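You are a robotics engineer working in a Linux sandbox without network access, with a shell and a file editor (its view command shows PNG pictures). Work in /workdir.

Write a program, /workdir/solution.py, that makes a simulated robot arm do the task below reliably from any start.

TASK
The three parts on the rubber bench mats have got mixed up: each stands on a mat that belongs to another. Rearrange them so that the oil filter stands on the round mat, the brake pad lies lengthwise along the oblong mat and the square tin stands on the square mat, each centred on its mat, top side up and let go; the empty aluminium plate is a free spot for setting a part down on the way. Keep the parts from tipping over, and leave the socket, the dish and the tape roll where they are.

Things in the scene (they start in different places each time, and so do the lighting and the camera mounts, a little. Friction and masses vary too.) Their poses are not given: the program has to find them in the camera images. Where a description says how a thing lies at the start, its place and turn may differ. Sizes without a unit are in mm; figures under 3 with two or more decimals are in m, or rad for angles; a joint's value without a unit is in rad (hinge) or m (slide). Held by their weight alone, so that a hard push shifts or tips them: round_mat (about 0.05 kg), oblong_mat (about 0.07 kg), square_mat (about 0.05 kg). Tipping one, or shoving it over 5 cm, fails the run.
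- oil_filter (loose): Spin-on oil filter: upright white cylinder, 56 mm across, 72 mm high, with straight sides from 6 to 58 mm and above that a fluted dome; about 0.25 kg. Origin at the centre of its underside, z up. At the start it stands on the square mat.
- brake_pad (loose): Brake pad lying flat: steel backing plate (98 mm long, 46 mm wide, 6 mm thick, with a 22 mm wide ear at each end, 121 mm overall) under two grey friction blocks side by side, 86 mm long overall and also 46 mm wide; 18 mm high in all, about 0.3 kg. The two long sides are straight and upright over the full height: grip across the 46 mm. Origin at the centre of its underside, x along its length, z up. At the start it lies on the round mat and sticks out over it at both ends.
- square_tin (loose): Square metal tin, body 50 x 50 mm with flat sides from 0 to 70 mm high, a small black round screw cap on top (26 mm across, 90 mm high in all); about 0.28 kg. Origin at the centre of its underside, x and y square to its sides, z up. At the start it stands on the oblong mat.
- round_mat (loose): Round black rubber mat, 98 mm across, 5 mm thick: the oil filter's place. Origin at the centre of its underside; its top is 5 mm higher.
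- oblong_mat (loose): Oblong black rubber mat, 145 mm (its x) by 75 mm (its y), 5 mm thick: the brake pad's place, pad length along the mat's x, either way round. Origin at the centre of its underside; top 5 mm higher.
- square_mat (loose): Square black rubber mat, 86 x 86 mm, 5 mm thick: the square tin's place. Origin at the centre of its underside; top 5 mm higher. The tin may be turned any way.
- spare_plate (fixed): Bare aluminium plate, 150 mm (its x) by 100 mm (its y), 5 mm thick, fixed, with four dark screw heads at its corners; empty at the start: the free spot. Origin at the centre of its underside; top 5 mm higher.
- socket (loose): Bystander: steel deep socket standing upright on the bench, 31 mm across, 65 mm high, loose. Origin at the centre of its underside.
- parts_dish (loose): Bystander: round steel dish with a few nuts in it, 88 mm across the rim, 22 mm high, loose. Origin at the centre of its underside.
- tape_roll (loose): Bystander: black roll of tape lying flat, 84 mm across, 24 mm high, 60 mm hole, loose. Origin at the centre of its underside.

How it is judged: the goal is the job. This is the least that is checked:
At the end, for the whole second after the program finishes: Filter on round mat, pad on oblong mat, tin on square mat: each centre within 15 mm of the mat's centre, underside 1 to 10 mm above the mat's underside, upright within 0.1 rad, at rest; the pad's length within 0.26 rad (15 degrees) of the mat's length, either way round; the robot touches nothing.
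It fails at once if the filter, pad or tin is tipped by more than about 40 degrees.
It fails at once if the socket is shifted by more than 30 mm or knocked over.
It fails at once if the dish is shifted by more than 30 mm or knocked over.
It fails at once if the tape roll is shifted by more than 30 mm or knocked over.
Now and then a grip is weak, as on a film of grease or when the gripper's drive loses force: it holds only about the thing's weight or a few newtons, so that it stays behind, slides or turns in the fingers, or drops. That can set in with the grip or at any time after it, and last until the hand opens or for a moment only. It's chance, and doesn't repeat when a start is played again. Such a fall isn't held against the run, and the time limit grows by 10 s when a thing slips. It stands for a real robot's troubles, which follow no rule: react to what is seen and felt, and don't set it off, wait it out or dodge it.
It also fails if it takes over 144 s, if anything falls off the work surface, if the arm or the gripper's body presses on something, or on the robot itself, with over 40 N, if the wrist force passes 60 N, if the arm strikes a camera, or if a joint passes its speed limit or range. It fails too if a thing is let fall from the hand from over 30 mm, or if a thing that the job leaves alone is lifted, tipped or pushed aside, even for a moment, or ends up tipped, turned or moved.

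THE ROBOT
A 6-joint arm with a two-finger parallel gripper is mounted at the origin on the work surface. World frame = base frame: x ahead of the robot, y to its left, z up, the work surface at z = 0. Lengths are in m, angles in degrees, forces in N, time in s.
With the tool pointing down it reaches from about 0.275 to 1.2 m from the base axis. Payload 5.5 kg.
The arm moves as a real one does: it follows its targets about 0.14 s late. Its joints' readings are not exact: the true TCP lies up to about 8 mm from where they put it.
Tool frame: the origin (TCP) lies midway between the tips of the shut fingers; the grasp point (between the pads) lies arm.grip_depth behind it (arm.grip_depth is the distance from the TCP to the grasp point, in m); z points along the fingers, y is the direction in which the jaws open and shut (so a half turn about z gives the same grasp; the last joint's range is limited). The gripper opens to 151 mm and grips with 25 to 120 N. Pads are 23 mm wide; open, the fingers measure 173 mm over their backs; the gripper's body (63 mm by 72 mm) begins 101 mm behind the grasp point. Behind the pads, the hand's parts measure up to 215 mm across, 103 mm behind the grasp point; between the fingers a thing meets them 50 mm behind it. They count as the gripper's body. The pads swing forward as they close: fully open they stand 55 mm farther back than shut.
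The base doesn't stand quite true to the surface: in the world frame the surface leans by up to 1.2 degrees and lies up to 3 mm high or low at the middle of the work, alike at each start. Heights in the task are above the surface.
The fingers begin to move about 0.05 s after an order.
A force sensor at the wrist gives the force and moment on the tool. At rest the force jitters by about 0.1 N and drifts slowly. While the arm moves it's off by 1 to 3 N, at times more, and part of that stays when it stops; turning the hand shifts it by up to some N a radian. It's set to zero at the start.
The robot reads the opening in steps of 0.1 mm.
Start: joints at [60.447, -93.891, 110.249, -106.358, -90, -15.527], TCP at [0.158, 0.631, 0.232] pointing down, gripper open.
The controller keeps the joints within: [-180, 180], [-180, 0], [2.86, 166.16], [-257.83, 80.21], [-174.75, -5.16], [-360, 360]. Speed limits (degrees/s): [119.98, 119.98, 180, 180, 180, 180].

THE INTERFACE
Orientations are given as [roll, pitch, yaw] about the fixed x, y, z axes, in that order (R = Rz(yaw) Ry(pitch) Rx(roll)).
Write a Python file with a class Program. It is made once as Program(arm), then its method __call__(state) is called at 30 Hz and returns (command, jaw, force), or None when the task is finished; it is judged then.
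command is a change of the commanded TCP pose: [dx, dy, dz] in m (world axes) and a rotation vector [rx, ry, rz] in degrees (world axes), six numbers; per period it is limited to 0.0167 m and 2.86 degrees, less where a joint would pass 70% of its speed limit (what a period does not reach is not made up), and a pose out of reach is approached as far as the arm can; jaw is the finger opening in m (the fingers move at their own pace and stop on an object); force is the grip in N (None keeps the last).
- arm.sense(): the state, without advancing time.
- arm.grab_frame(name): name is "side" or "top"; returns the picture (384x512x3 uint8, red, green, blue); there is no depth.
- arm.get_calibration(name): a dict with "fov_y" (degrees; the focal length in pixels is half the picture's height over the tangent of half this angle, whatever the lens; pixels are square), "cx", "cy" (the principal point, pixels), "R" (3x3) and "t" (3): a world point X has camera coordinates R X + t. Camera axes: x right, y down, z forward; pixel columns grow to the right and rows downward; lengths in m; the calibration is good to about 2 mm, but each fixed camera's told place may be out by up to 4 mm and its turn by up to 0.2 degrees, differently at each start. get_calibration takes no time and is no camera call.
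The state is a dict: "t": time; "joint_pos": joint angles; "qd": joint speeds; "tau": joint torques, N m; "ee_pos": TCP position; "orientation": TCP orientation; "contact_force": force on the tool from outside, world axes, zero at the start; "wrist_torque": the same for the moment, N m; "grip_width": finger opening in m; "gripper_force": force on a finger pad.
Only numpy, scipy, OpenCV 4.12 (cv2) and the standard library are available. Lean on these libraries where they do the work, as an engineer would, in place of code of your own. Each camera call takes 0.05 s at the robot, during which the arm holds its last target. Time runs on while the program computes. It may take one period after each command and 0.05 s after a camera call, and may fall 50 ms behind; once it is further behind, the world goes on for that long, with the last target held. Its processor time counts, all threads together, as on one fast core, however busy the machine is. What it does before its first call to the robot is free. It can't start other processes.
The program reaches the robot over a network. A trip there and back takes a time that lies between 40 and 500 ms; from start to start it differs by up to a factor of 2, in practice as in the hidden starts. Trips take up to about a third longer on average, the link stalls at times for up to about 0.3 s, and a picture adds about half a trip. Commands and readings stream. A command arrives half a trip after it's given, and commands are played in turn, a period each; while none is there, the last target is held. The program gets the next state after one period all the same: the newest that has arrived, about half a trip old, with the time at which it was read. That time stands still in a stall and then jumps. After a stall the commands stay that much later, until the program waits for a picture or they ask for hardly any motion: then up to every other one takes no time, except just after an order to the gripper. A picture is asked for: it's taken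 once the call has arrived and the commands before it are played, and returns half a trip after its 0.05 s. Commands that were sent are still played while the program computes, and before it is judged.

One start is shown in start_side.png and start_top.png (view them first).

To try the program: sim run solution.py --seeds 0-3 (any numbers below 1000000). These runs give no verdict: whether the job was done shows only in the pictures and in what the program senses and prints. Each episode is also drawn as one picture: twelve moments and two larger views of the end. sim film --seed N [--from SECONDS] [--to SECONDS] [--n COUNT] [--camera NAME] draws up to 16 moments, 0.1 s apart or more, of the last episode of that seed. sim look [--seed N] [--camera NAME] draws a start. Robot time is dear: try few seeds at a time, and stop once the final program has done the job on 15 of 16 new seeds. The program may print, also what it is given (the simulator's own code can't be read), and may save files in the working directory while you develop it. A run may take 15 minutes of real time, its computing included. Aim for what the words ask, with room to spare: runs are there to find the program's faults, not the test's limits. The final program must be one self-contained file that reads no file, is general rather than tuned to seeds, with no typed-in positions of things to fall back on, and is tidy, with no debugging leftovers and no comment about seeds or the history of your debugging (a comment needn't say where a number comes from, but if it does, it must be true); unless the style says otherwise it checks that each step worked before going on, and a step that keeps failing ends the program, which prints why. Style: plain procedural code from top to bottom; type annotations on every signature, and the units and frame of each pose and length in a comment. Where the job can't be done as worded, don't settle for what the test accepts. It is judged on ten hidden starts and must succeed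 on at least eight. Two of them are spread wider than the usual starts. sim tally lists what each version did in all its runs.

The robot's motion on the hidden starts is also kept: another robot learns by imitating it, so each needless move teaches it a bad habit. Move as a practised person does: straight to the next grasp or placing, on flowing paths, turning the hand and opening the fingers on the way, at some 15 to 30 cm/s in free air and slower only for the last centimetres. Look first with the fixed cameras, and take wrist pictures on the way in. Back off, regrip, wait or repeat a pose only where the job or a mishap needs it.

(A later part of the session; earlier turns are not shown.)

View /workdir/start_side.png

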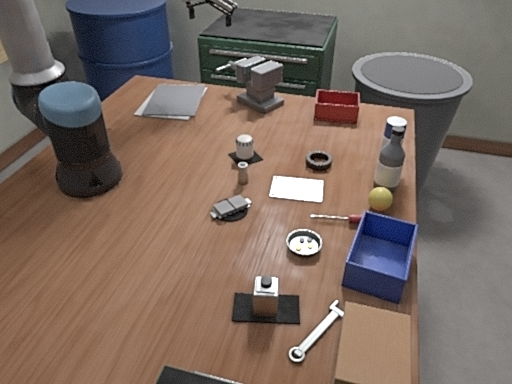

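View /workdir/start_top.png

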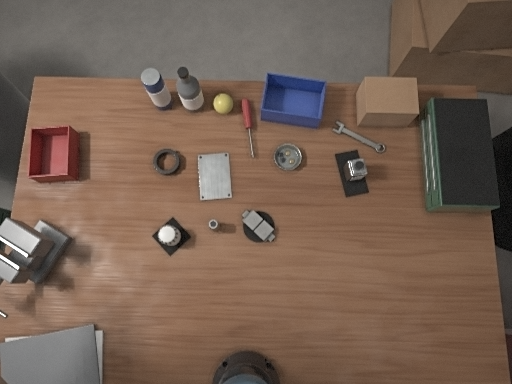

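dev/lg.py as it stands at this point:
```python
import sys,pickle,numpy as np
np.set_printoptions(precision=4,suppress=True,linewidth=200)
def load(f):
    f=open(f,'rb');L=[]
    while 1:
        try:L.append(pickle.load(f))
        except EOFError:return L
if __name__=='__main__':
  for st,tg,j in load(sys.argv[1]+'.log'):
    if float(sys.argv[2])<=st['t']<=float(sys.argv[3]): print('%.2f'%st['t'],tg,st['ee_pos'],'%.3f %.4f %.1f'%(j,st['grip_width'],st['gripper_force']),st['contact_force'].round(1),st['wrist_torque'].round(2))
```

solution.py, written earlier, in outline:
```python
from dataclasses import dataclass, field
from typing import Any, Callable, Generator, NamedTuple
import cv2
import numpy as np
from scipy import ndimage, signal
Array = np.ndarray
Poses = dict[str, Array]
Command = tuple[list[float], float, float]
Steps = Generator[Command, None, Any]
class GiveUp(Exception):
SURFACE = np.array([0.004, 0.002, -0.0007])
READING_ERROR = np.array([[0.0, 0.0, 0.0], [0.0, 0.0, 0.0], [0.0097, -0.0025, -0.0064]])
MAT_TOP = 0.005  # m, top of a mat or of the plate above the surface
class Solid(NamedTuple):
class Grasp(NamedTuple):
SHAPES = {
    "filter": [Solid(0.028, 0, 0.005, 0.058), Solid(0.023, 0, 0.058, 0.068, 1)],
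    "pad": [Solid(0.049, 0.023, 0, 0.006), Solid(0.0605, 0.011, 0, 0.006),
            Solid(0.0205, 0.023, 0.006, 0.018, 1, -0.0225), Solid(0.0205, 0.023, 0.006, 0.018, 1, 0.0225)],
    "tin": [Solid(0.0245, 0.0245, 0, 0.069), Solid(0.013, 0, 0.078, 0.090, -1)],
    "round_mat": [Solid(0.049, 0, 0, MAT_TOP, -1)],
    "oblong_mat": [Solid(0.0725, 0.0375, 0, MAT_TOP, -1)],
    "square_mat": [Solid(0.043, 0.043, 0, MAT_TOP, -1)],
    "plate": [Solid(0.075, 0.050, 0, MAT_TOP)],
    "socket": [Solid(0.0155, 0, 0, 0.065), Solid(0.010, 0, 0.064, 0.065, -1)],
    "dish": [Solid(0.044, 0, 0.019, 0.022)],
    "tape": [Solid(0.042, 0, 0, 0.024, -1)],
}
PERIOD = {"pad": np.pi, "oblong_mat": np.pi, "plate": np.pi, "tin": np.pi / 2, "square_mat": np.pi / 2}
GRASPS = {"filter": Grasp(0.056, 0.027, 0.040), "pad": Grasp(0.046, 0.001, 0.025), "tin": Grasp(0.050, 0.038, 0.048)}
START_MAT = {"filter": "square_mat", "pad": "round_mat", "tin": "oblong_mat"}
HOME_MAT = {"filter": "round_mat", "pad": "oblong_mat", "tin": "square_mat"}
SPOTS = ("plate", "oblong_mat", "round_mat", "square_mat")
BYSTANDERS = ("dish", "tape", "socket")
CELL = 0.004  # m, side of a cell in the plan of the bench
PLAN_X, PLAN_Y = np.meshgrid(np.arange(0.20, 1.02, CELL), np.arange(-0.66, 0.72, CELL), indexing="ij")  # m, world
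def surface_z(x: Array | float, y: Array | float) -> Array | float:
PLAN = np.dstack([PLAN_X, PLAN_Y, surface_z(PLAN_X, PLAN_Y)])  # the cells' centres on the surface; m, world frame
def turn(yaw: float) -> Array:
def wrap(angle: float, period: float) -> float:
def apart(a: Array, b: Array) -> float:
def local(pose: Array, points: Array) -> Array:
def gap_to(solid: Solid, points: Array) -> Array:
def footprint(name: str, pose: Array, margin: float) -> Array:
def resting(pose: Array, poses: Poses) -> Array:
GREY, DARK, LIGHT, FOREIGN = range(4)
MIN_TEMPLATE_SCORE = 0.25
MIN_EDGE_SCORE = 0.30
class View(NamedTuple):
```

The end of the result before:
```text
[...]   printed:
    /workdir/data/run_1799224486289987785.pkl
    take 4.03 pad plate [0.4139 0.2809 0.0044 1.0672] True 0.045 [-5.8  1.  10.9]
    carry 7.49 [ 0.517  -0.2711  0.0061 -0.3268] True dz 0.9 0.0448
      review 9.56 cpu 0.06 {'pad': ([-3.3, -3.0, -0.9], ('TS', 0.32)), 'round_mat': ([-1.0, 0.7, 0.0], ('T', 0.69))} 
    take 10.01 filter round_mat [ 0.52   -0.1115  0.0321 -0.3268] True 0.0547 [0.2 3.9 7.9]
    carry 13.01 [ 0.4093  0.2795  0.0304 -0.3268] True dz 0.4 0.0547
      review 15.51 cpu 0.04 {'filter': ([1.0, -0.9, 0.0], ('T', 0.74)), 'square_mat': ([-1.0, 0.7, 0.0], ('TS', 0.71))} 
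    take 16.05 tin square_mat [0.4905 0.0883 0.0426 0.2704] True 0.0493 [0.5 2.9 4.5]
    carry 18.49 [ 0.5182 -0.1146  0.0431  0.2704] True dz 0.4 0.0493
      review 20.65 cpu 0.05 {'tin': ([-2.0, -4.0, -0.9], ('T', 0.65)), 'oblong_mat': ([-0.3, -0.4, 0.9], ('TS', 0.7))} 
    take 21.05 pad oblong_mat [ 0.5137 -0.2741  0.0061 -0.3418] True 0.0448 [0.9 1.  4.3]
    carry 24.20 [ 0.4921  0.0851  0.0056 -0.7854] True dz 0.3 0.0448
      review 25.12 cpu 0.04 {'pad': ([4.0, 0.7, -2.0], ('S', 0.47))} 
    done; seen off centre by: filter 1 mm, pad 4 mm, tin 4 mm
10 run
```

```bash
cd /workdir; cat > dev/cal.py <<'E'
import sys,pickle,glob; sys.path.insert(0,'.')
from solution import *
np.set_printoptions(precision=4,suppress=True,linewidth=200)
A=[];b=[];run=[];Z=[];part_=[]
for r,f in enumerate(sorted(glob.glob('data/run_*.pkl'))):
    L=pickle.load(open(f,'rb')); pend={}
    for e in L['ev']:
        if e[0]=='take': tk=e; pend.pop(e[2],None)
        if e[0]=='carry' and e[5]:
            pend[e[2]]=(tk[3],tk[4],e[3]); 
            if abs(e[4]-e[3][2])<.0015: Z.append([*(e[3]-tk[4])[:2],e[4]-e[3][2]])
        if e[0]=='review':
            for p in list(pend):
                if p in e[4]:
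                    src,h0,h1=pend.pop(p); got=e[3][p]
                    x0=turn(h0[3])[:2,0];x1=turn(h1[3])[:2,0]
                    B=lambda h:np.kron(np.eye(2),[h[0]-.53,h[1],1])
                    A.append(B(h1)-np.outer(x1,x0)@B(h0)); b.append(got[:2]-h1[:2]-x1*(x0@(src-h0)[:2])); run.append(r);part_.append(p)
A=np.array(A);b=np.array(b);run=np.array(run)
c=np.linalg.lstsq(A.reshape(-1,6),b.ravel(),rcond=None)[0];res=b-A@c
print(len(b),c.reshape(2,3),b.std(0),res.std(0),np.sort(np.linalg.norm(res,axis=1))[-5:])
C=c.reshape(2,3).copy();C[:,2]-=.53*C[:,0];print('READING_ERROR',-C)
for r in set(run):
    k=run==r; o=np.linalg.lstsq(np.r_[A[k][:,:,[2,5]].reshape(-1,2),.5*np.eye(2)],np.r_[res[k].ravel(),0,0],rcond=None)[0]; print(r,o*1e3,(res[k]-A[k][:,:,[2,5]]@o).std()*1e3)
Z=np.array(Z);z=np.linalg.lstsq(np.c_[Z[:,:2],np.ones(len(Z))],Z[:,2],rcond=None)[0];print(z,(Z[:,2]-Z[:,:2]@z[:2]).std())
E
python3 dev/cal.py; python3 dev/lg.py data/run_1799224423080561115.pkl 23.3 25.7; echo; python3 dev/lg.py data/run_1799224448073354581.pkl 24.2 27.9 | cut -c1-6,37-
```

```bash
cd /workdir; cat > dev/gf.py <<'E'
import sys,pickle,glob,cv2; sys.path.insert(0,'dev')
from lg import *
T=[]
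for f in sorted(glob.glob('data/run_*.pkl'))[int(sys.argv[1]):]:
    E=pickle.load(open(f,'rb'))['ev']; L=load(f+'.log')
    for e in E:
        if e[0]=='take': t0=e[1]
        if e[0]=='carry':
            S=[l[0] for l in L if t0<=l[0]['t']<=e[1]]
            im=np.full((160,240,3),255,'u1')
            x=np.array([(s['t']-t0)*55 for s in S])
            for y,c in(([40-(s['gripper_force']-25)*6 for s in S],(0,0,255)),([120-s['contact_force'][2]*5 for s in S],(255,0,0)),([90-(s['grip_width']-S[0]['grip_width'])*2e4 for s in S],(0,150,0))):
                cv2.polylines(im,[np.c_[x,np.clip(y,0,159)].astype('i4')],False,c)
            cv2.putText(im,'%s %s %.0f dz%.1f'%(f[-9:-4],e[2],t0,1e3*(e[4]-e[3][2])),(30,12),0,.4,(0,0,0));im[:,-1]=0;im[-1]=0;T.append(im)
T+=[T[0]*0]*(-len(T)%8)
cv2.imwrite('pics/gf.png',np.vstack([np.hstack(T[i:i+8]) for i in range(0,len(T),8)]))
E
python3 dev/gf.py 0
```

View /workdir/pics/gf.png

```text
52 [[-0.0045  0.0107  0.0003]
 [-0.0053  0.0061 -0.0039]] [0.0039 0.0038] [0.0017 0.0027] [0.0054 0.0056 0.0065 0.007  0.0073]
READING_ERROR [[ 0.0045 -0.0107 -0.0027]
 [ 0.0053 -0.0061  0.0011]]
0 [-4.046   4.5274] 2.069011366649859
1 [1.9162 1.2633] 2.1422826668291917
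2 [0.422 0.714] 1.6354783060067872
3 [ 1.0805 -0.8724] 0.8578681652539507
4 [-1.9717 -1.4162] 2.057995868981119
5 [-1.2076 -1.8047] 0.8101165283600029
6 [ 1.6846 -3.2384] 1.1395404903407487
7 [2.0145 0.7809] 1.1291703601751357
8 [2.7401 5.4475] 2.241408497983312
9 [ 0.1557 -2.0702] 0.947264204119138
10 [ 1.7861 -0.7096] 1.802108125341957
11 [2.3085 1.3099] 1.3537203726884293
[-0.0002 -0.0005  0.0004] 0.0001586171114430595
23.30 [ 0.448  -0.0866  0.0311 -0.7204] [ 0.4483 -0.0868  0.0314] 0.000 0.0551 26.0 [ 0.4 -1.1  5.7] [ 0.03  0.23 -0.05]
23.33 [ 0.448  -0.0866  0.0311 -0.7204] [ 0.4483 -0.0869  0.0314] 0.000 0.0551 26.0 [ 0.4 -0.9  5.8] [ 0.03  0.22 -0.05]
23.37 [ 0.448  -0.0866  0.0311 -0.7204] [ 0.4483 -0.0868  0.0314] 0.000 0.0549 26.0 [ 1.3 -1.1  1.1] [ 0.05 -0.17 -0.09]
23.40 [ 0.448  -0.0866  0.0314 -0.7204] [ 0.4482 -0.0867  0.0313] 0.000 0.0547 27.2 [ 0.9 -1.5  2.2] [-0.05 -0.09 -0.06]
23.43 [ 0.448  -0.0866  0.0321 -0.7204] [ 0.4482 -0.0867  0.0313] 0.000 0.0547 27.2 [ 1.6 -1.4  2.3] [-0.07 -0.2  -0.06]
23.47 [ 0.448  -0.0866  0.0335 -0.7204] [ 0.4482 -0.0867  0.0313] 0.000 0.0547 27.2 [ 1.7 -1.4  2.5] [-0.06 -0.16 -0.06]
23.50 [ 0.448  -0.0866  0.0358 -0.7204] [ 0.4482 -0.0867  0.0313] 0.000 0.0547 27.2 [ 1.7 -1.5  2.3] [-0.07 -0.2  -0.05]
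23.53 [ 0.448  -0.0866  0.039  -0.7204] [ 0.4481 -0.0867  0.0313] 0.000 0.0547 27.1 [ 2.  -1.3  0.1] [-0.1  -0.33 -0.07]
23.56 [ 0.448  -0.0866  0.0433 -0.7204] [ 0.4481 -0.0867  0.0314] 0.000 0.0547 26.9 [ 1.4 -1.1 -1.2] [-0.05 -0.23 -0.06]
23.60 [ 0.448  -0.0866  0.0484 -0.7204] [ 0.4478 -0.0865  0.0316] 0.000 0.0547 26.6 [ 0.8 -1.3 -2.8] [-0.03 -0.12 -0.05]
23.63 [ 0.448  -0.0866  0.0541 -0.7204] [ 0.4477 -0.0864  0.0323] 0.000 0.0547 26.6 [ 0.5 -1.3 -3.3] [-0.03 -0.11 -0.06]
23.66 [ 0.4481 -0.0867  0.0601 -0.7204] [ 0.4476 -0.0864  0.0332] 0.000 0.0545 26.6 [ 0.9 -1.  -4. ] [-0.03 -0.1  -0.05]
23.70 [ 0.4483 -0.087   0.0658 -0.7204] [ 0.4475 -0.0863  0.0355] 0.000 0.0545 26.6 [ 0.3 -1.4 -4.2] [-0.03 -0.1  -0.04]
23.73 [ 0.4488 -0.0875  0.0709 -0.7204] [ 0.4475 -0.0863  0.0383] 0.000 0.0544 28.5 [-0.1 -1.1 -5. ] [-0.03 -0.07 -0.05]
23.77 [ 0.4497 -0.0883  0.0751 -0.7204] [ 0.4474 -0.0863  0.0418] 0.000 0.0544 28.5 [ 0.9 -0.9 -4.8] [-0.04 -0.1  -0.06]
23.80 [ 0.451  -0.0897  0.0784 -0.7204] [ 0.4475 -0.0863  0.0461] 0.000 0.0544 28.5 [ 1.  -1.4 -4.8] [-0.05 -0.07 -0.05]
23.83 [ 0.4529 -0.0916  0.0806 -0.7204] [ 0.4476 -0.0864  0.0509] 0.000 0.0544 28.5 [ 1.5 -0.5 -4.2] [-0.02 -0.08 -0.06]
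23.87 [ 0.4555 -0.0942  0.082  -0.7204] [ 0.4479 -0.0866  0.0561] 0.000 0.0544 28.5 [ 0.2 -0.1 -2.7] [ 0.02 -0.04 -0.05]
23.90 [ 0.4587 -0.0974  0.0827 -0.7204] [ 0.4483 -0.087   0.0612] 0.000 0.0544 28.5 [ 0.5  0.2 -1.7] [ 0.05 -0.03 -0.06]
23.93 [ 0.4626 -0.1014  0.083  -0.7204] [ 0.4489 -0.0876  0.0661] 0.000 0.0544 28.5 [-0.4 -0.3 -1.9] [ 0.07  0.02 -0.05]
23.97 [ 0.4671 -0.1059  0.0831 -0.7204] [ 0.4499 -0.0885  0.0704] 0.000 0.0544 28.5 [-0.4 -0.4 -0.7] [ 0.11  0.06 -0.04]
24.00 [ 0.4722 -0.1111  0.0831 -0.7204] [ 0.4512 -0.0897  0.074 ] 0.000 0.0544 28.5 [-0.1 -0.3 -0.6] [ 0.15  0.07 -0.05]
24.03 [ 0.4778 -0.1167  0.0831 -0.7204] [ 0.4529 -0.0915  0.0768] 0.000 0.0544 28.6 [-0.8 -0.5 -0.7] [ 0.14  0.11 -0.05]
24.07 [ 0.4838 -0.1227  0.0831 -0.7204] [ 0.4551 -0.0937  0.0789] 0.000 0.0544 28.6 [ 0.1 -0.1 -1.4] [ 0.17  0.13 -0.04]
24.10 [ 0.49   -0.1289  0.0831 -0.7204] [ 0.458  -0.0965  0.0804] 0.000 0.0544 28.6 [ 0.  -0.5 -1.5] [ 0.19  0.15 -0.04]
24.13 [ 0.4963 -0.1353  0.0831 -0.7204] [ 0.4614 -0.1     0.0814] 0.000 0.0544 28.6 [-0.2 -1.  -2.5] [ 0.19  0.14 -0.04]
24.17 [ 0.5028 -0.1418  0.0831 -0.7204] [ 0.4654 -0.104   0.0821] 0.000 0.0544 28.6 [-0.3 -0.4 -1.7] [ 0.18  0.13 -0.06]
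24.20 [ 0.5092 -0.1483  0.0831 -0.7204] [ 0.4699 -0.1085  0.0825] 0.000 0.0544 28.6 [-0.7 -0.1 -2.4] [ 0.15  0.1  -0.05]
24.23 [ 0.5157 -0.1548  0.0831 -0.7204] [ 0.4736 -0.1123  0.0827] 0.000 0.0544 28.6 [-0.7  0.3 -2.9] [ 0.15  0.07 -0.05]
24.27 [ 0.5221 -0.1613  0.0831 -0.7204] [ 0.4803 -0.119   0.0829] 0.000 0.0544 28.6 [ 0.3 -0.4 -2.2] [ 0.08  0.02 -0.06]
24.30 [ 0.5286 -0.1678  0.0831 -0.7204] [ 0.4861 -0.1248  0.0831] 0.000 0.0544 28.6 [ 0.7  0.6 -1.6] [ 0.07  0.01 -0.04]
24.33 [ 0.535  -0.1743  0.0831 -0.7204] [ 0.4921 -0.1309  0.0832] 0.000 0.0544 28.6 [-0.  -0.2 -2. ] [ 0.03 -0.03 -0.05]
24.37 [ 0.5415 -0.1808  0.0831 -0.7204] [ 0.4983 -0.1371  0.0832] 0.000 0.0544 28.6 [ 0.2 -1.3 -2.1] [ 0.01 -0.06 -0.05]
24.40 [ 0.5479 -0.1873  0.0831 -0.7204] [ 0.5045 -0.1434  0.0833] 0.000 0.0544 28.6 [ 1.2 -0.2 -2.1] [ 0.01 -0.06 -0.04]
24.43 [ 0.5544 -0.1938  0.0831 -0.7204] [ 0.5109 -0.1498  0.0833] 0.000 0.0544 28.6 [ 1.5  0.1 -2.4] [ 0.   -0.09 -0.05]
24.47 [ 0.5608 -0.2003  0.0831 -0.7204] [ 0.5173 -0.1562  0.0833] 0.000 0.0544 28.6 [ 2.  -0.6 -4.2] [-0.04 -0.08 -0.05]
24.50 [ 0.5673 -0.2068  0.0831 -0.7204] [ 0.5237 -0.1627  0.0833] 0.000 0.0544 28.6 [ 1.2 -1.3 -3.2] [-0.03 -0.09 -0.04]
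24.53 [ 0.5736 -0.2132  0.0831 -0.7204] [ 0.5301 -0.1692  0.0833] 0.000 0.0544 28.6 [ 0.7 -1.5 -3.4] [-0.04 -0.09 -0.05]
24.57 [ 0.5798 -0.2194  0.0831 -0.7204] [ 0.5365 -0.1757  0.0833] 0.000 0.0544 28.6 [ 1.3 -1.3 -3.4] [-0.03 -0.09 -0.05]
24.60 [ 0.5858 -0.2254  0.083  -0.7204] [ 0.543  -0.1821  0.0833] 0.000 0.0544 28.6 [ 0.7 -1.2 -2.3] [-0.04 -0.08 -0.04]
24.63 [ 0.5914 -0.231   0.0825 -0.7204] [ 0.5494 -0.1886  0.0833] 0.000 0.0544 28.6 [ 2.1 -0.8 -3.5] [-0.04 -0.1  -0.05]
24.67 [ 0.5965 -0.2362  0.0812 -0.7204] [ 0.5558 -0.1951  0.0833] 0.000 0.0544 28.6 [ 1.5 -1.1 -2.8] [-0.05 -0.11 -0.06]
24.69 [ 0.601  -0.2407  0.0789 -0.7204] [ 0.5606 -0.2     0.0833] 0.000 0.0544 28.6 [ 1.5 -0.1 -2.9] [-0.05 -0.1  -0.04]
24.73 [ 0.6049 -0.2447  0.0752 -0.7204] [ 0.5686 -0.208   0.0832] 0.000 0.0544 28.6 [ 1.7 -1.3 -3.4] [-0.09 -0.14 -0.06]
24.77 [ 0.6081 -0.2479  0.0703 -0.7204] [ 0.5747 -0.2142  0.0831] 0.000 0.0544 28.6 [ 2.3 -0.7 -2.3] [-0.1  -0.17 -0.06]
24.79 [ 0.6107 -0.2505  0.0647 -0.7204] [ 0.5792 -0.2187  0.083 ] 0.000 0.0544 28.6 [ 1.8 -0.8 -2.5] [-0.13 -0.19 -0.05]
24.83 [ 0.6126 -0.2524  0.0589 -0.7204] [ 0.5864 -0.226   0.0822] 0.000 0.0544 28.6 [ 1.8 -2.2 -1.2] [-0.18 -0.24 -0.05]
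24.87 [ 0.6139 -0.2538  0.0536 -0.7204] [ 0.5917 -0.2313  0.081 ] 0.000 0.0544 28.6 [ 2.6 -2.8 -0.9] [-0.22 -0.28 -0.06]
24.90 [ 0.6148 -0.2546  0.0494 -0.7204] [ 0.5966 -0.2362  0.0789] 0.000 0.0544 28.6 [ 2.8 -3.   0. ] [-0.3  -0.43 -0.05]
24.93 [ 0.6153 -0.2551  0.0462 -0.7204] [ 0.6007 -0.2404  0.0761] 0.000 0.0544 28.6 [ 1.8 -2.2 -0.4] [-0.24 -0.31 -0.05]
24.97 [ 0.6155 -0.2554  0.044  -0.7204] [ 0.6042 -0.2439  0.0725] 0.000 0.0544 28.6 [ 2.6 -2.   0.2] [-0.25 -0.31 -0.05]
25.00 [ 0.6156 -0.2555  0.0424 -0.7204] [ 0.6071 -0.2469  0.0682] 0.000 0.0544 28.6 [ 1.9 -2.2 -1.4] [-0.24 -0.3  -0.04]
25.03 [ 0.6157 -0.2555  0.0411 -0.7204] [ 0.6095 -0.2493  0.0635] 0.000 0.0544 28.6 [ 2.4 -2.3 -2.2] [-0.24 -0.31 -0.05]
25.07 [ 0.6157 -0.2555  0.0399 -0.7204] [ 0.6112 -0.2511  0.0588] 0.000 0.0544 28.6 [ 2.4 -1.4 -3.5] [-0.22 -0.3  -0.07]
25.10 [ 0.6157 -0.2555  0.0387 -0.7204] [ 0.6125 -0.2524  0.0545] 0.000 0.0544 28.6 [ 2.6 -2.3 -3.1] [-0.2  -0.25 -0.06]
25.12 [ 0.6157 -0.2555  0.0376 -0.7204] [ 0.6132 -0.2532  0.0516] 0.000 0.0544 28.6 [ 2.4 -2.1 -2.5] [-0.16 -0.22 -0.06]
25.17 [ 0.6157 -0.2555  0.0366 -0.7204] [ 0.614  -0.254   0.0478] 0.000 0.0544 28.6 [ 1.8 -2.2 -3.8] [-0.13 -0.17 -0.05]
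25.20 [ 0.6157 -0.2555  0.0358 -0.7204] [ 0.6145 -0.2545  0.0453] 0.000 0.0544 28.6 [ 2.1 -1.6 -3.4] [-0.1  -0.15 -0.05]
25.23 [ 0.6157 -0.2555  0.0352 -0.7204] [ 0.6148 -0.2548  0.0432] 0.000 0.0544 28.6 [ 1.6 -1.6 -3.2] [-0.08 -0.14 -0.05]
25.27 [ 0.6157 -0.2555  0.0348 -0.7204] [ 0.615  -0.255   0.0415] 0.000 0.0544 28.6 [ 1.5 -1.1 -2.7] [-0.07 -0.12 -0.04]
25.30 [ 0.6157 -0.2555  0.0346 -0.7204] [ 0.6151 -0.2551  0.0401] 0.000 0.0544 28.6 [ 1.5 -1.3 -2.8] [-0.05 -0.11 -0.04]
25.33 [ 0.6157 -0.2555  0.0345 -0.7204] [ 0.6152 -0.2552  0.0388] 0.000 0.0544 28.6 [ 1.6 -0.9 -2.3] [-0.04 -0.09 -0.04]
25.37 [ 0.6157 -0.2555  0.0392 -0.7204] [ 0.6156 -0.2556  0.0382] 0.000 0.0544 32.0 [-12.    5.6  36.3] [ 2.73  5.23 -0.01]
25.40 [ 0.6157 -0.2555  0.0392 -0.7204] [ 0.6159 -0.256   0.038 ] 0.080 0.0545 33.2 [-18.2   8.9  47.3] [ 3.92  7.14 -0.06]
25.43 [ 0.6157 -0.2555  0.0392 -0.7204] [ 0.6162 -0.2562  0.0378] 0.080 0.0545 33.9 [-18.6   9.9  53.5] [ 4.24  7.71 -0.09]
25.46 [ 0.6157 -0.2555  0.0392 -0.7204] [ 0.6164 -0.2564  0.0377] 0.080 0.0545 34.1 [-18.7  12.   54.6] [ 4.46  7.86 -0.12]
25.50 [ 0.6157 -0.2555  0.0392 -0.7204] [ 0.6165 -0.2565  0.0378] 0.080 0.0545 33.0 [-15.8   7.2  41. ] [ 3.2   6.56 -0.12]
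25.53 [ 0.6157 -0.2555  0.0392 -0.7204] [ 0.6163 -0.2562  0.0381] 0.080 0.0559 0.0 [ 0.8 -0.3 -0.6] [ 0.11  0.01 -0.04]
25.57 [ 0.6157 -0.2555  0.0392 -0.7204] [ 0.616  -0.2558  0.0381] 0.080 0.0608 0.0 [ 1.3 -0.5 -0. ] [ 0.02 -0.08 -0.04]
25.60 [ 0.6157 -0.2555  0.0395 -0.7204] [ 0.6158 -0.2556  0.0383] 0.080 0.0661 0.0 [ 1.  -1.   0.1] [-0.01 -0.05 -0.05]
25.63 [ 0.6157 -0.2555  0.0403 -0.7204] [ 0.6158 -0.2556  0.0386] 0.080 0.0714 0.0 [ 1.  -0.9  0.1] [-0.02 -0.06 -0.04]
25.67 [ 0.6157 -0.2555  0.0418 -0.7204] [ 0.6157 -0.2556  0.0388] 0.080 0.0768 0.0 [ 1.4 -0.9  0.5] [-0.02 -0.07 -0.05]
25.70 [ 0.6157 -0.2555  0.0442 -0.7204] [ 0.6157 -0.2556  0.039 ] 0.080 0.0797 0.0 [ 1.1 -0.9  0.4] [-0.03 -0.09 -0.05]

24.20 [0.4291 0.2349 0.0419] 0.000 0.0493 26.9 [2.3 0.2 2.1] [-0.14  0.03  0.03]
24.23 [0.4291 0.2349 0.0419] 0.000 0.0493 27.2 [1.9 0.6 3.9] [-0.06  0.09  0.04]
24.27 [0.4291 0.2349 0.0419] 0.000 0.0493 27.2 [1.9 0.1 3.8] [-0.1   0.14  0.04]
24.30 [0.4291 0.2349 0.0419] 0.000 0.0493 27.2 [1.9 0.3 4. ] [-0.09  0.16  0.04]
24.33 [0.4291 0.2349 0.0419] 0.000 0.0493 27.2 [1.8 0.3 3.6] [-0.09  0.14  0.04]
24.37 [0.4291 0.2349 0.0419] 0.000 0.0493 27.0 [2.5 1.1 2.3] [ 0.18 -0.29  0.01]
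24.40 [0.4291 0.235  0.0419] 0.000 0.0493 26.8 [2.8 0.7 0.4] [ 0.11 -0.24  0.03]
24.43 [0.429  0.2349 0.042 ] 0.000 0.0493 26.7 [ 2.4  0.6 -1.4] [ 0.1  -0.11  0.03]
24.47 [0.4288 0.2349 0.0422] 0.000 0.0493 26.5 [ 2.5  0.7 -2.3] [0.01 0.   0.04]
24.50 [0.4286 0.2349 0.0429] 0.000 0.0493 26.2 [ 1.9  0.8 -2.9] [0.02 0.01 0.04]
24.53 [0.4284 0.2348 0.0442] 0.000 0.0493 26.1 [ 2.   0.7 -3.1] [0.03 0.   0.05]
24.57 [0.4284 0.2348 0.0461] 0.000 0.0492 27.1 [ 2.8  0.6 -3.8] [-0.02 -0.23  0.05]
24.60 [0.4283 0.2348 0.0489] 0.000 0.0492 27.1 [ 2.4  1.  -4.2] [ 0.01 -0.04  0.03]
24.63 [0.4283 0.2348 0.0525] 0.000 0.0492 27.1 [ 2.2  1.1 -3.9] [ 0.02 -0.01  0.04]
24.67 [0.4283 0.2348 0.0568] 0.000 0.0492 27.1 [ 2.9  0.4 -4.5] [ 0.03 -0.01  0.04]
24.70 [0.4284 0.2348 0.0619] 0.000 0.0492 27.1 [ 2.2  0.5 -4.3] [ 0.03 -0.02  0.03]
24.73 [0.4285 0.2347 0.0674] 0.000 0.0492 27.1 [ 2.   0.5 -3.6] [ 0.07 -0.01  0.04]
24.77 [0.4287 0.2345 0.0733] 0.000 0.0492 27.1 [ 1.1 -0.1 -2.6] [ 0.1  -0.02  0.04]
24.80 [0.4288 0.2341 0.0795] 0.000 0.0492 27.1 [ 1.3  0.8 -1.9] [ 0.14 -0.01  0.04]
24.83 [0.429  0.2334 0.0858] 0.000 0.0492 27.1 [ 1.4  1.3 -1.3] [0.19 0.   0.04]
24.87 [0.4293 0.2323 0.0922] 0.000 0.0492 27.1 [ 1.7  1.3 -1.7] [0.24 0.01 0.04]
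24.91 [0.4298 0.23   0.1003] 0.000 0.0492 27.1 [ 1.7  2.  -1.7] [0.29 0.03 0.03]
24.93 [0.4302 0.2281 0.1052] 0.000 0.0492 27.1 [ 1.6  2.5 -2.1] [0.32 0.04 0.04]
24.97 [0.4308 0.2248 0.1115] 0.000 0.0492 27.1 [ 2.9  2.4 -1.9] [0.33 0.05 0.04]
25.00 [0.4316 0.2208 0.1177] 0.000 0.0492 27.1 [ 3.4  2.7 -0.7] [0.34 0.04 0.04]
25.03 [0.4326 0.2158 0.1235] 0.000 0.0492 27.1 [ 3.4  3.2 -1.6] [0.33 0.04 0.04]
25.07 [0.4337 0.2101 0.1287] 0.000 0.0492 27.1 [ 3.5  2.7 -1.6] [0.31 0.03 0.04]
25.10 [0.4349 0.2035 0.1333] 0.000 0.0492 27.1 [ 3.4  1.9 -1. ] [0.27 0.03 0.04]
25.13 [0.4363 0.1963 0.1371] 0.000 0.0492 27.1 [ 2.3  0.9 -0.7] [0.22 0.01 0.04]
25.17 [0.4377 0.1885 0.14  ] 0.000 0.0492 27.1 [ 2.5  1.6 -1.2] [ 0.19 -0.    0.04]
25.20 [0.4392 0.1802 0.1422] 0.000 0.0492 27.1 [ 1.7  1.  -1.1] [ 0.14 -0.    0.04]
25.24 [0.4411 0.1694 0.144 ] 0.000 0.0492 27.1 [ 2.7  1.9 -1.4] [ 0.09 -0.01  0.04]
25.27 [0.4423 0.1628 0.1446] 0.000 0.0492 27.1 [ 3.   2.4 -0.9] [ 0.08 -0.01  0.05]
25.30 [0.4438 0.1538 0.1452] 0.000 0.0492 27.1 [ 2.8  1.1 -1. ] [ 0.05 -0.01  0.04]
25.33 [0.4454 0.1447 0.1456] 0.000 0.0492 27.1 [ 3.3  1.2 -2.4] [ 0.05 -0.01  0.03]
25.37 [0.4469 0.1356 0.1458] 0.000 0.0492 27.1 [ 3.2  0.2 -1.6] [ 0.03 -0.02  0.04]
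25.40 [0.4485 0.1265 0.1459] 0.000 0.0492 27.1 [ 3.3  0.8 -2.4] [ 0.02 -0.02  0.03]
25.43 [0.4501 0.1173 0.146 ] 0.000 0.0492 27.1 [ 3.3  0.6 -2.5] [ 0.02 -0.02  0.04]
25.47 [0.4518 0.1081 0.146 ] 0.000 0.0492 27.1 [ 3.   2.2 -2.4] [ 0.02 -0.02  0.03]
25.50 [0.4534 0.0989 0.1461] 0.000 0.0492 27.1 [ 3.6  2.1 -3.6] [ 0.02 -0.02  0.04]
25.53 [0.455  0.0897 0.1461] 0.000 0.0492 27.1 [ 2.1  1.7 -3.3] [ 0.02 -0.03  0.04]
25.57 [0.4567 0.0805 0.1461] 0.000 0.0492 27.1 [ 2.7 -0.  -2.9] [ 0.02 -0.02  0.03]
25.60 [0.4583 0.0713 0.1461] 0.000 0.0492 27.1 [ 2.7  1.2 -2.9] [ 0.02 -0.02  0.04]
25.63 48] [0.4599 0.0621 0.1461] 0.000 0.0492 27.1 [ 2.7  1.5 -1.4] [ 0.02 -0.02  0.03]
25.67 48] [0.4615 0.0529 0.1461] 0.000 0.0492 27.1 [ 3.1  1.4 -1.7] [ 0.02 -0.02  0.03]
25.70 48] [0.4632 0.0436 0.1461] 0.000 0.0492 27.1 [ 3.   0.7 -1.1] [ 0.02 -0.02  0.04]
25.73 48] [0.4648 0.0344 0.1461] 0.000 0.0492 27.1 [ 1.5  0.3 -1.1] [ 0.02 -0.02  0.04]
25.77 48] [0.4664 0.0252 0.1461] 0.000 0.0492 27.1 [ 3.   0.6 -2.7] [ 0.02 -0.02  0.04]
25.80 48] [0.4681 0.016  0.1461] 0.000 0.0492 27.1 [ 2.9  0.1 -1.2] [ 0.02 -0.03  0.04]
25.83 48] [0.4697 0.0068 0.1461] 0.000 0.0492 27.1 [ 2.1 -0.2 -1.7] [ 0.03 -0.02  0.03]
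25.87 48] [ 0.4713 -0.0024  0.1461] 0.000 0.0492 27.1 [ 2.3 -0.2 -1.1] [ 0.03 -0.03  0.04]
25.90 48] [ 0.473  -0.0117  0.1461] 0.000 0.0492 27.1 [ 2.4  0.9 -1.5] [ 0.03 -0.03  0.04]
25.93 48] [ 0.4746 -0.0209  0.1461] 0.000 0.0492 27.1 [ 1.4  0.9 -1.2] [ 0.02 -0.03  0.04]
25.97 48] [ 0.4762 -0.0301  0.1461] 0.000 0.0492 27.1 [ 1.9  0.6 -1.3] [ 0.02 -0.03  0.04]
26.00 48] [ 0.4779 -0.0393  0.1461] 0.000 0.0492 27.1 [ 2.9  1.  -1.4] [ 0.02 -0.03  0.04]
26.03 48] [ 0.4795 -0.0485  0.1461] 0.000 0.0492 27.1 [ 4.2  0.9 -1.9] [ 0.02 -0.03  0.03]
26.06 48] [ 0.4807 -0.0554  0.1461] 0.000 0.0492 27.1 [ 3.2  1.1 -1.4] [ 0.02 -0.04  0.04]
26.06 48] [ 0.4807 -0.0554  0.1461] 0.000 0.0492 27.1 [ 3.2  1.1 -1.4] [ 0.02 -0.04  0.04]
26.06 48] [ 0.4807 -0.0554  0.1461] 0.000 0.0492 27.1 [ 3.2  1.1 -1.4] [ 0.02 -0.04  0.04]
26.06 48] [ 0.4807 -0.0554  0.1461] 0.000 0.0492 27.1 [ 3.2  1.1 -1.4] [ 0.02 -0.04  0.04]
26.06 48] [ 0.4807 -0.0554  0.1461] 0.000 0.0492 27.1 [ 3.2  1.1 -1.4] [ 0.02 -0.04  0.04]
26.06 48] [ 0.4807 -0.0554  0.1461] 0.000 0.0492 27.1 [ 3.2  1.1 -1.4] [ 0.02 -0.04  0.04]
26.27 48] [ 0.4891 -0.1038  0.1462] 0.000 0.0492 27.1 [ 2.5 -2.2 -2.7] [-0.52 -0.12  0.04]
26.30 48] [ 0.4895 -0.1066  0.1461] 0.000 0.0492 27.1 [ 2.7 -1.4 -2.3] [-0.28 -0.08  0.04]
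26.33 48] [ 0.4898 -0.109   0.1461] 0.000 0.0492 27.1 [ 1.9  3.7 -2.3] [0.55 0.06 0.04]
26.37 48] [ 0.4904 -0.1126  0.146 ] 0.000 0.0492 27.1 [ 1.9  4.1 -2.8] [0.65 0.1  0.04]
26.40 48] [ 0.4913 -0.1179  0.146 ] 0.000 0.0492 27.1 [ 2.1  3.3 -2.3] [0.53 0.08 0.04]
26.43 48] [ 0.4926 -0.1244  0.146 ] 0.000 0.0492 27.1 [ 2.6  3.  -2.5] [0.39 0.03 0.04]
26.47 48] [ 0.494  -0.132   0.1461] 0.000 0.0492 27.1 [ 2.1  1.5 -2.1] [0.26 0.01 0.04]
26.49 48] [ 0.4951 -0.138   0.1461] 0.000 0.0492 27.1 [ 3.   3.  -2.2] [ 0.2  -0.01  0.04]
26.53 48] [ 0.4971 -0.1487  0.1462] 0.000 0.0492 27.1 [ 1.9  1.8 -1.6] [ 0.12 -0.03  0.03]
26.57 48] [ 0.4987 -0.1575  0.1462] 0.000 0.0492 27.1 [ 2.   2.3 -2.7] [ 0.09 -0.03  0.04]
26.60 48] [ 0.5003 -0.1665  0.1462] 0.000 0.0492 27.1 [ 2.   0.8 -4. ] [ 0.08 -0.02  0.03]
26.63 48] [ 0.5019 -0.1756  0.1462] 0.000 0.0492 27.1 [ 2.6  0.8 -2.4] [ 0.05 -0.03  0.04]
26.67 48] [ 0.5036 -0.1847  0.1462] 0.000 0.0492 27.1 [ 2.5  2.5 -2. ] [ 0.04 -0.03  0.03]
26.70 48] [ 0.5052 -0.1939  0.1462] 0.000 0.0492 27.1 [ 2.5  2.2 -1.2] [ 0.04 -0.03  0.04]
26.73 48] [ 0.5068 -0.2031  0.1462] 0.000 0.0492 27.1 [ 1.8  1.1 -1.3] [ 0.04 -0.03  0.04]
26.77 48] [ 0.5085 -0.2123  0.1462] 0.000 0.0492 27.1 [ 1.7  0.6 -1.4] [ 0.03 -0.04  0.04]
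26.79 48] [ 0.5097 -0.2192  0.1462] 0.000 0.0492 27.1 [ 1.5  2.  -2.4] [ 0.04 -0.02  0.03]
26.83 48] [ 0.5117 -0.2307  0.1462] 0.000 0.0492 27.1 [ 2.9  1.5 -2.5] [ 0.03 -0.04  0.04]
26.87 48] [ 0.5134 -0.2399  0.1462] 0.000 0.0492 27.1 [ 2.1  2.1 -1.4] [ 0.02 -0.04  0.04]
26.90 48] [ 0.515  -0.2492  0.146 ] 0.000 0.0492 27.1 [ 1.6  1.9 -1.5] [ 0.04 -0.03  0.04]
26.93 48] [ 0.5167 -0.2585  0.1455] 0.000 0.0492 27.1 [ 1.   1.3 -0.9] [ 0.03 -0.02  0.04]
26.97 48] [ 0.5184 -0.2678  0.1445] 0.000 0.0492 27.1 [ 1.4  0.5 -1.4] [ 0.04 -0.04  0.04]
27.00 48] [ 0.5201 -0.2771  0.1428] 0.000 0.0492 27.1 [ 1.7  1.9 -0.1] [ 0.04 -0.03  0.04]
27.03 48] [ 0.5218 -0.2864  0.1402] 0.000 0.0492 27.1 [ 2.4  0.7 -0.1] [ 0.01 -0.04  0.03]
27.07 48] [ 0.5235 -0.2957  0.1366] 0.000 0.0492 27.1 [ 2.7 -0.9 -0.6] [ 0.01 -0.04  0.03]
27.10 48] [ 0.5252 -0.3049  0.132 ] 0.000 0.0492 27.1 [ 2.7 -0.2 -0. ] [-0.   -0.05  0.04]
27.13 48] [ 0.5268 -0.314   0.1267] 0.000 0.0492 27.1 [ 3.3  0.5 -0.5] [-0.04 -0.05  0.04]
27.17 48] [ 0.5283 -0.3228  0.1208] 0.000 0.0492 27.1 [ 3.2  0.3 -1.3] [-0.07 -0.06  0.04]
27.20 48] [ 0.5298 -0.3314  0.1145] 0.000 0.0492 27.1 [ 2.9 -0.9 -1.8] [-0.11 -0.06  0.04]
27.23 48] [ 0.5312 -0.3396  0.1079] 0.000 0.0492 27.1 [ 2.6 -0.6 -1.6] [-0.16 -0.07  0.04]
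27.27 48] [ 0.5325 -0.3472  0.1012] 0.000 0.0492 27.1 [ 2.7 -0.  -1.4] [-0.2  -0.07  0.04]
27.30 48] [ 0.5336 -0.3542  0.0945] 0.000 0.0492 27.1 [ 4.  -0.5 -3. ] [-0.25 -0.09  0.04]
27.33 48] [ 0.5346 -0.3603  0.0877] 0.000 0.0492 27.1 [ 3.3 -0.4 -2.8] [-0.27 -0.09  0.03]
27.37 48] [ 0.5355 -0.3657  0.0812] 0.000 0.0492 27.1 [ 3.1 -0.8 -2.6] [-0.29 -0.1   0.04]
27.40 48] [ 0.5362 -0.3701  0.0752] 0.000 0.0492 27.1 [ 3.  -1.1 -2.9] [-0.29 -0.09  0.04]
27.43 48] [ 0.5367 -0.3737  0.0697] 0.000 0.0492 27.1 [ 2.1  0.2 -3.8] [-0.27 -0.08  0.04]
27.46 48] [ 0.537  -0.3759  0.066 ] 0.000 0.0492 27.1 [ 2.6 -0.4 -3.5] [-0.24 -0.08  0.04]
27.50 48] [ 0.5374 -0.3785  0.061 ] 0.000 0.0492 27.1 [ 2.4 -0.  -3.3] [-0.19 -0.07  0.04]
27.52 48] [ 0.5375 -0.3797  0.0585] 0.000 0.0492 27.1 [ 2.7 -0.8 -3.5] [-0.15 -0.05  0.04]
27.57 48] [ 0.5378 -0.3811  0.0554] 0.000 0.0492 27.1 [ 2.1 -0.3 -3.1] [-0.11 -0.07  0.03]
27.60 48] [ 0.5379 -0.3818  0.0533] 0.000 0.0492 27.1 [ 2.3 -0.2 -2.9] [-0.07 -0.06  0.04]
27.63 48] [ 0.538  -0.3823  0.0516] 0.000 0.0492 27.1 [ 2.   0.3 -2.4] [-0.04 -0.06  0.03]
27.66 48] [ 0.5381 -0.3825  0.0505] 0.000 0.0492 27.1 [ 1.9  0.5 -2.2] [-0.02 -0.05  0.04]
27.70 48] [ 0.5382 -0.3828  0.0488] 0.000 0.0492 27.1 [ 2.   0.4 -2.2] [-0.   -0.05  0.03]
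27.73 48] [ 0.5382 -0.3829  0.0477] 0.000 0.0492 27.1 [ 2.   0.4 -2.7] [ 0.01 -0.04  0.04]
27.77 48] [ 0.5382 -0.383   0.0467] 0.000 0.0492 27.1 [ 2.   0.8 -2.6] [ 0.01 -0.04  0.04]
27.80 48] [ 0.5385 -0.3831  0.0462] 0.074 0.0493 28.5 [ 3.3  4.5 11.5] [ 1.9  -0.11 -0.05]
27.83 48] [ 0.5388 -0.3833  0.046 ] 0.074 0.0493 28.8 [ 3.   5.  14.1] [ 2.25 -0.02 -0.05]
27.87 48] [ 0.539  -0.3834  0.0458] 0.074 0.0493 28.9 [ 3.3  5.5 15.9] [ 2.5  -0.12 -0.04]
27.89 48] [ 0.5391 -0.3835  0.0457] 0.074 0.0493 29.0 [ 3.   5.7 16.4] [ 2.62 -0.16 -0.04]
```

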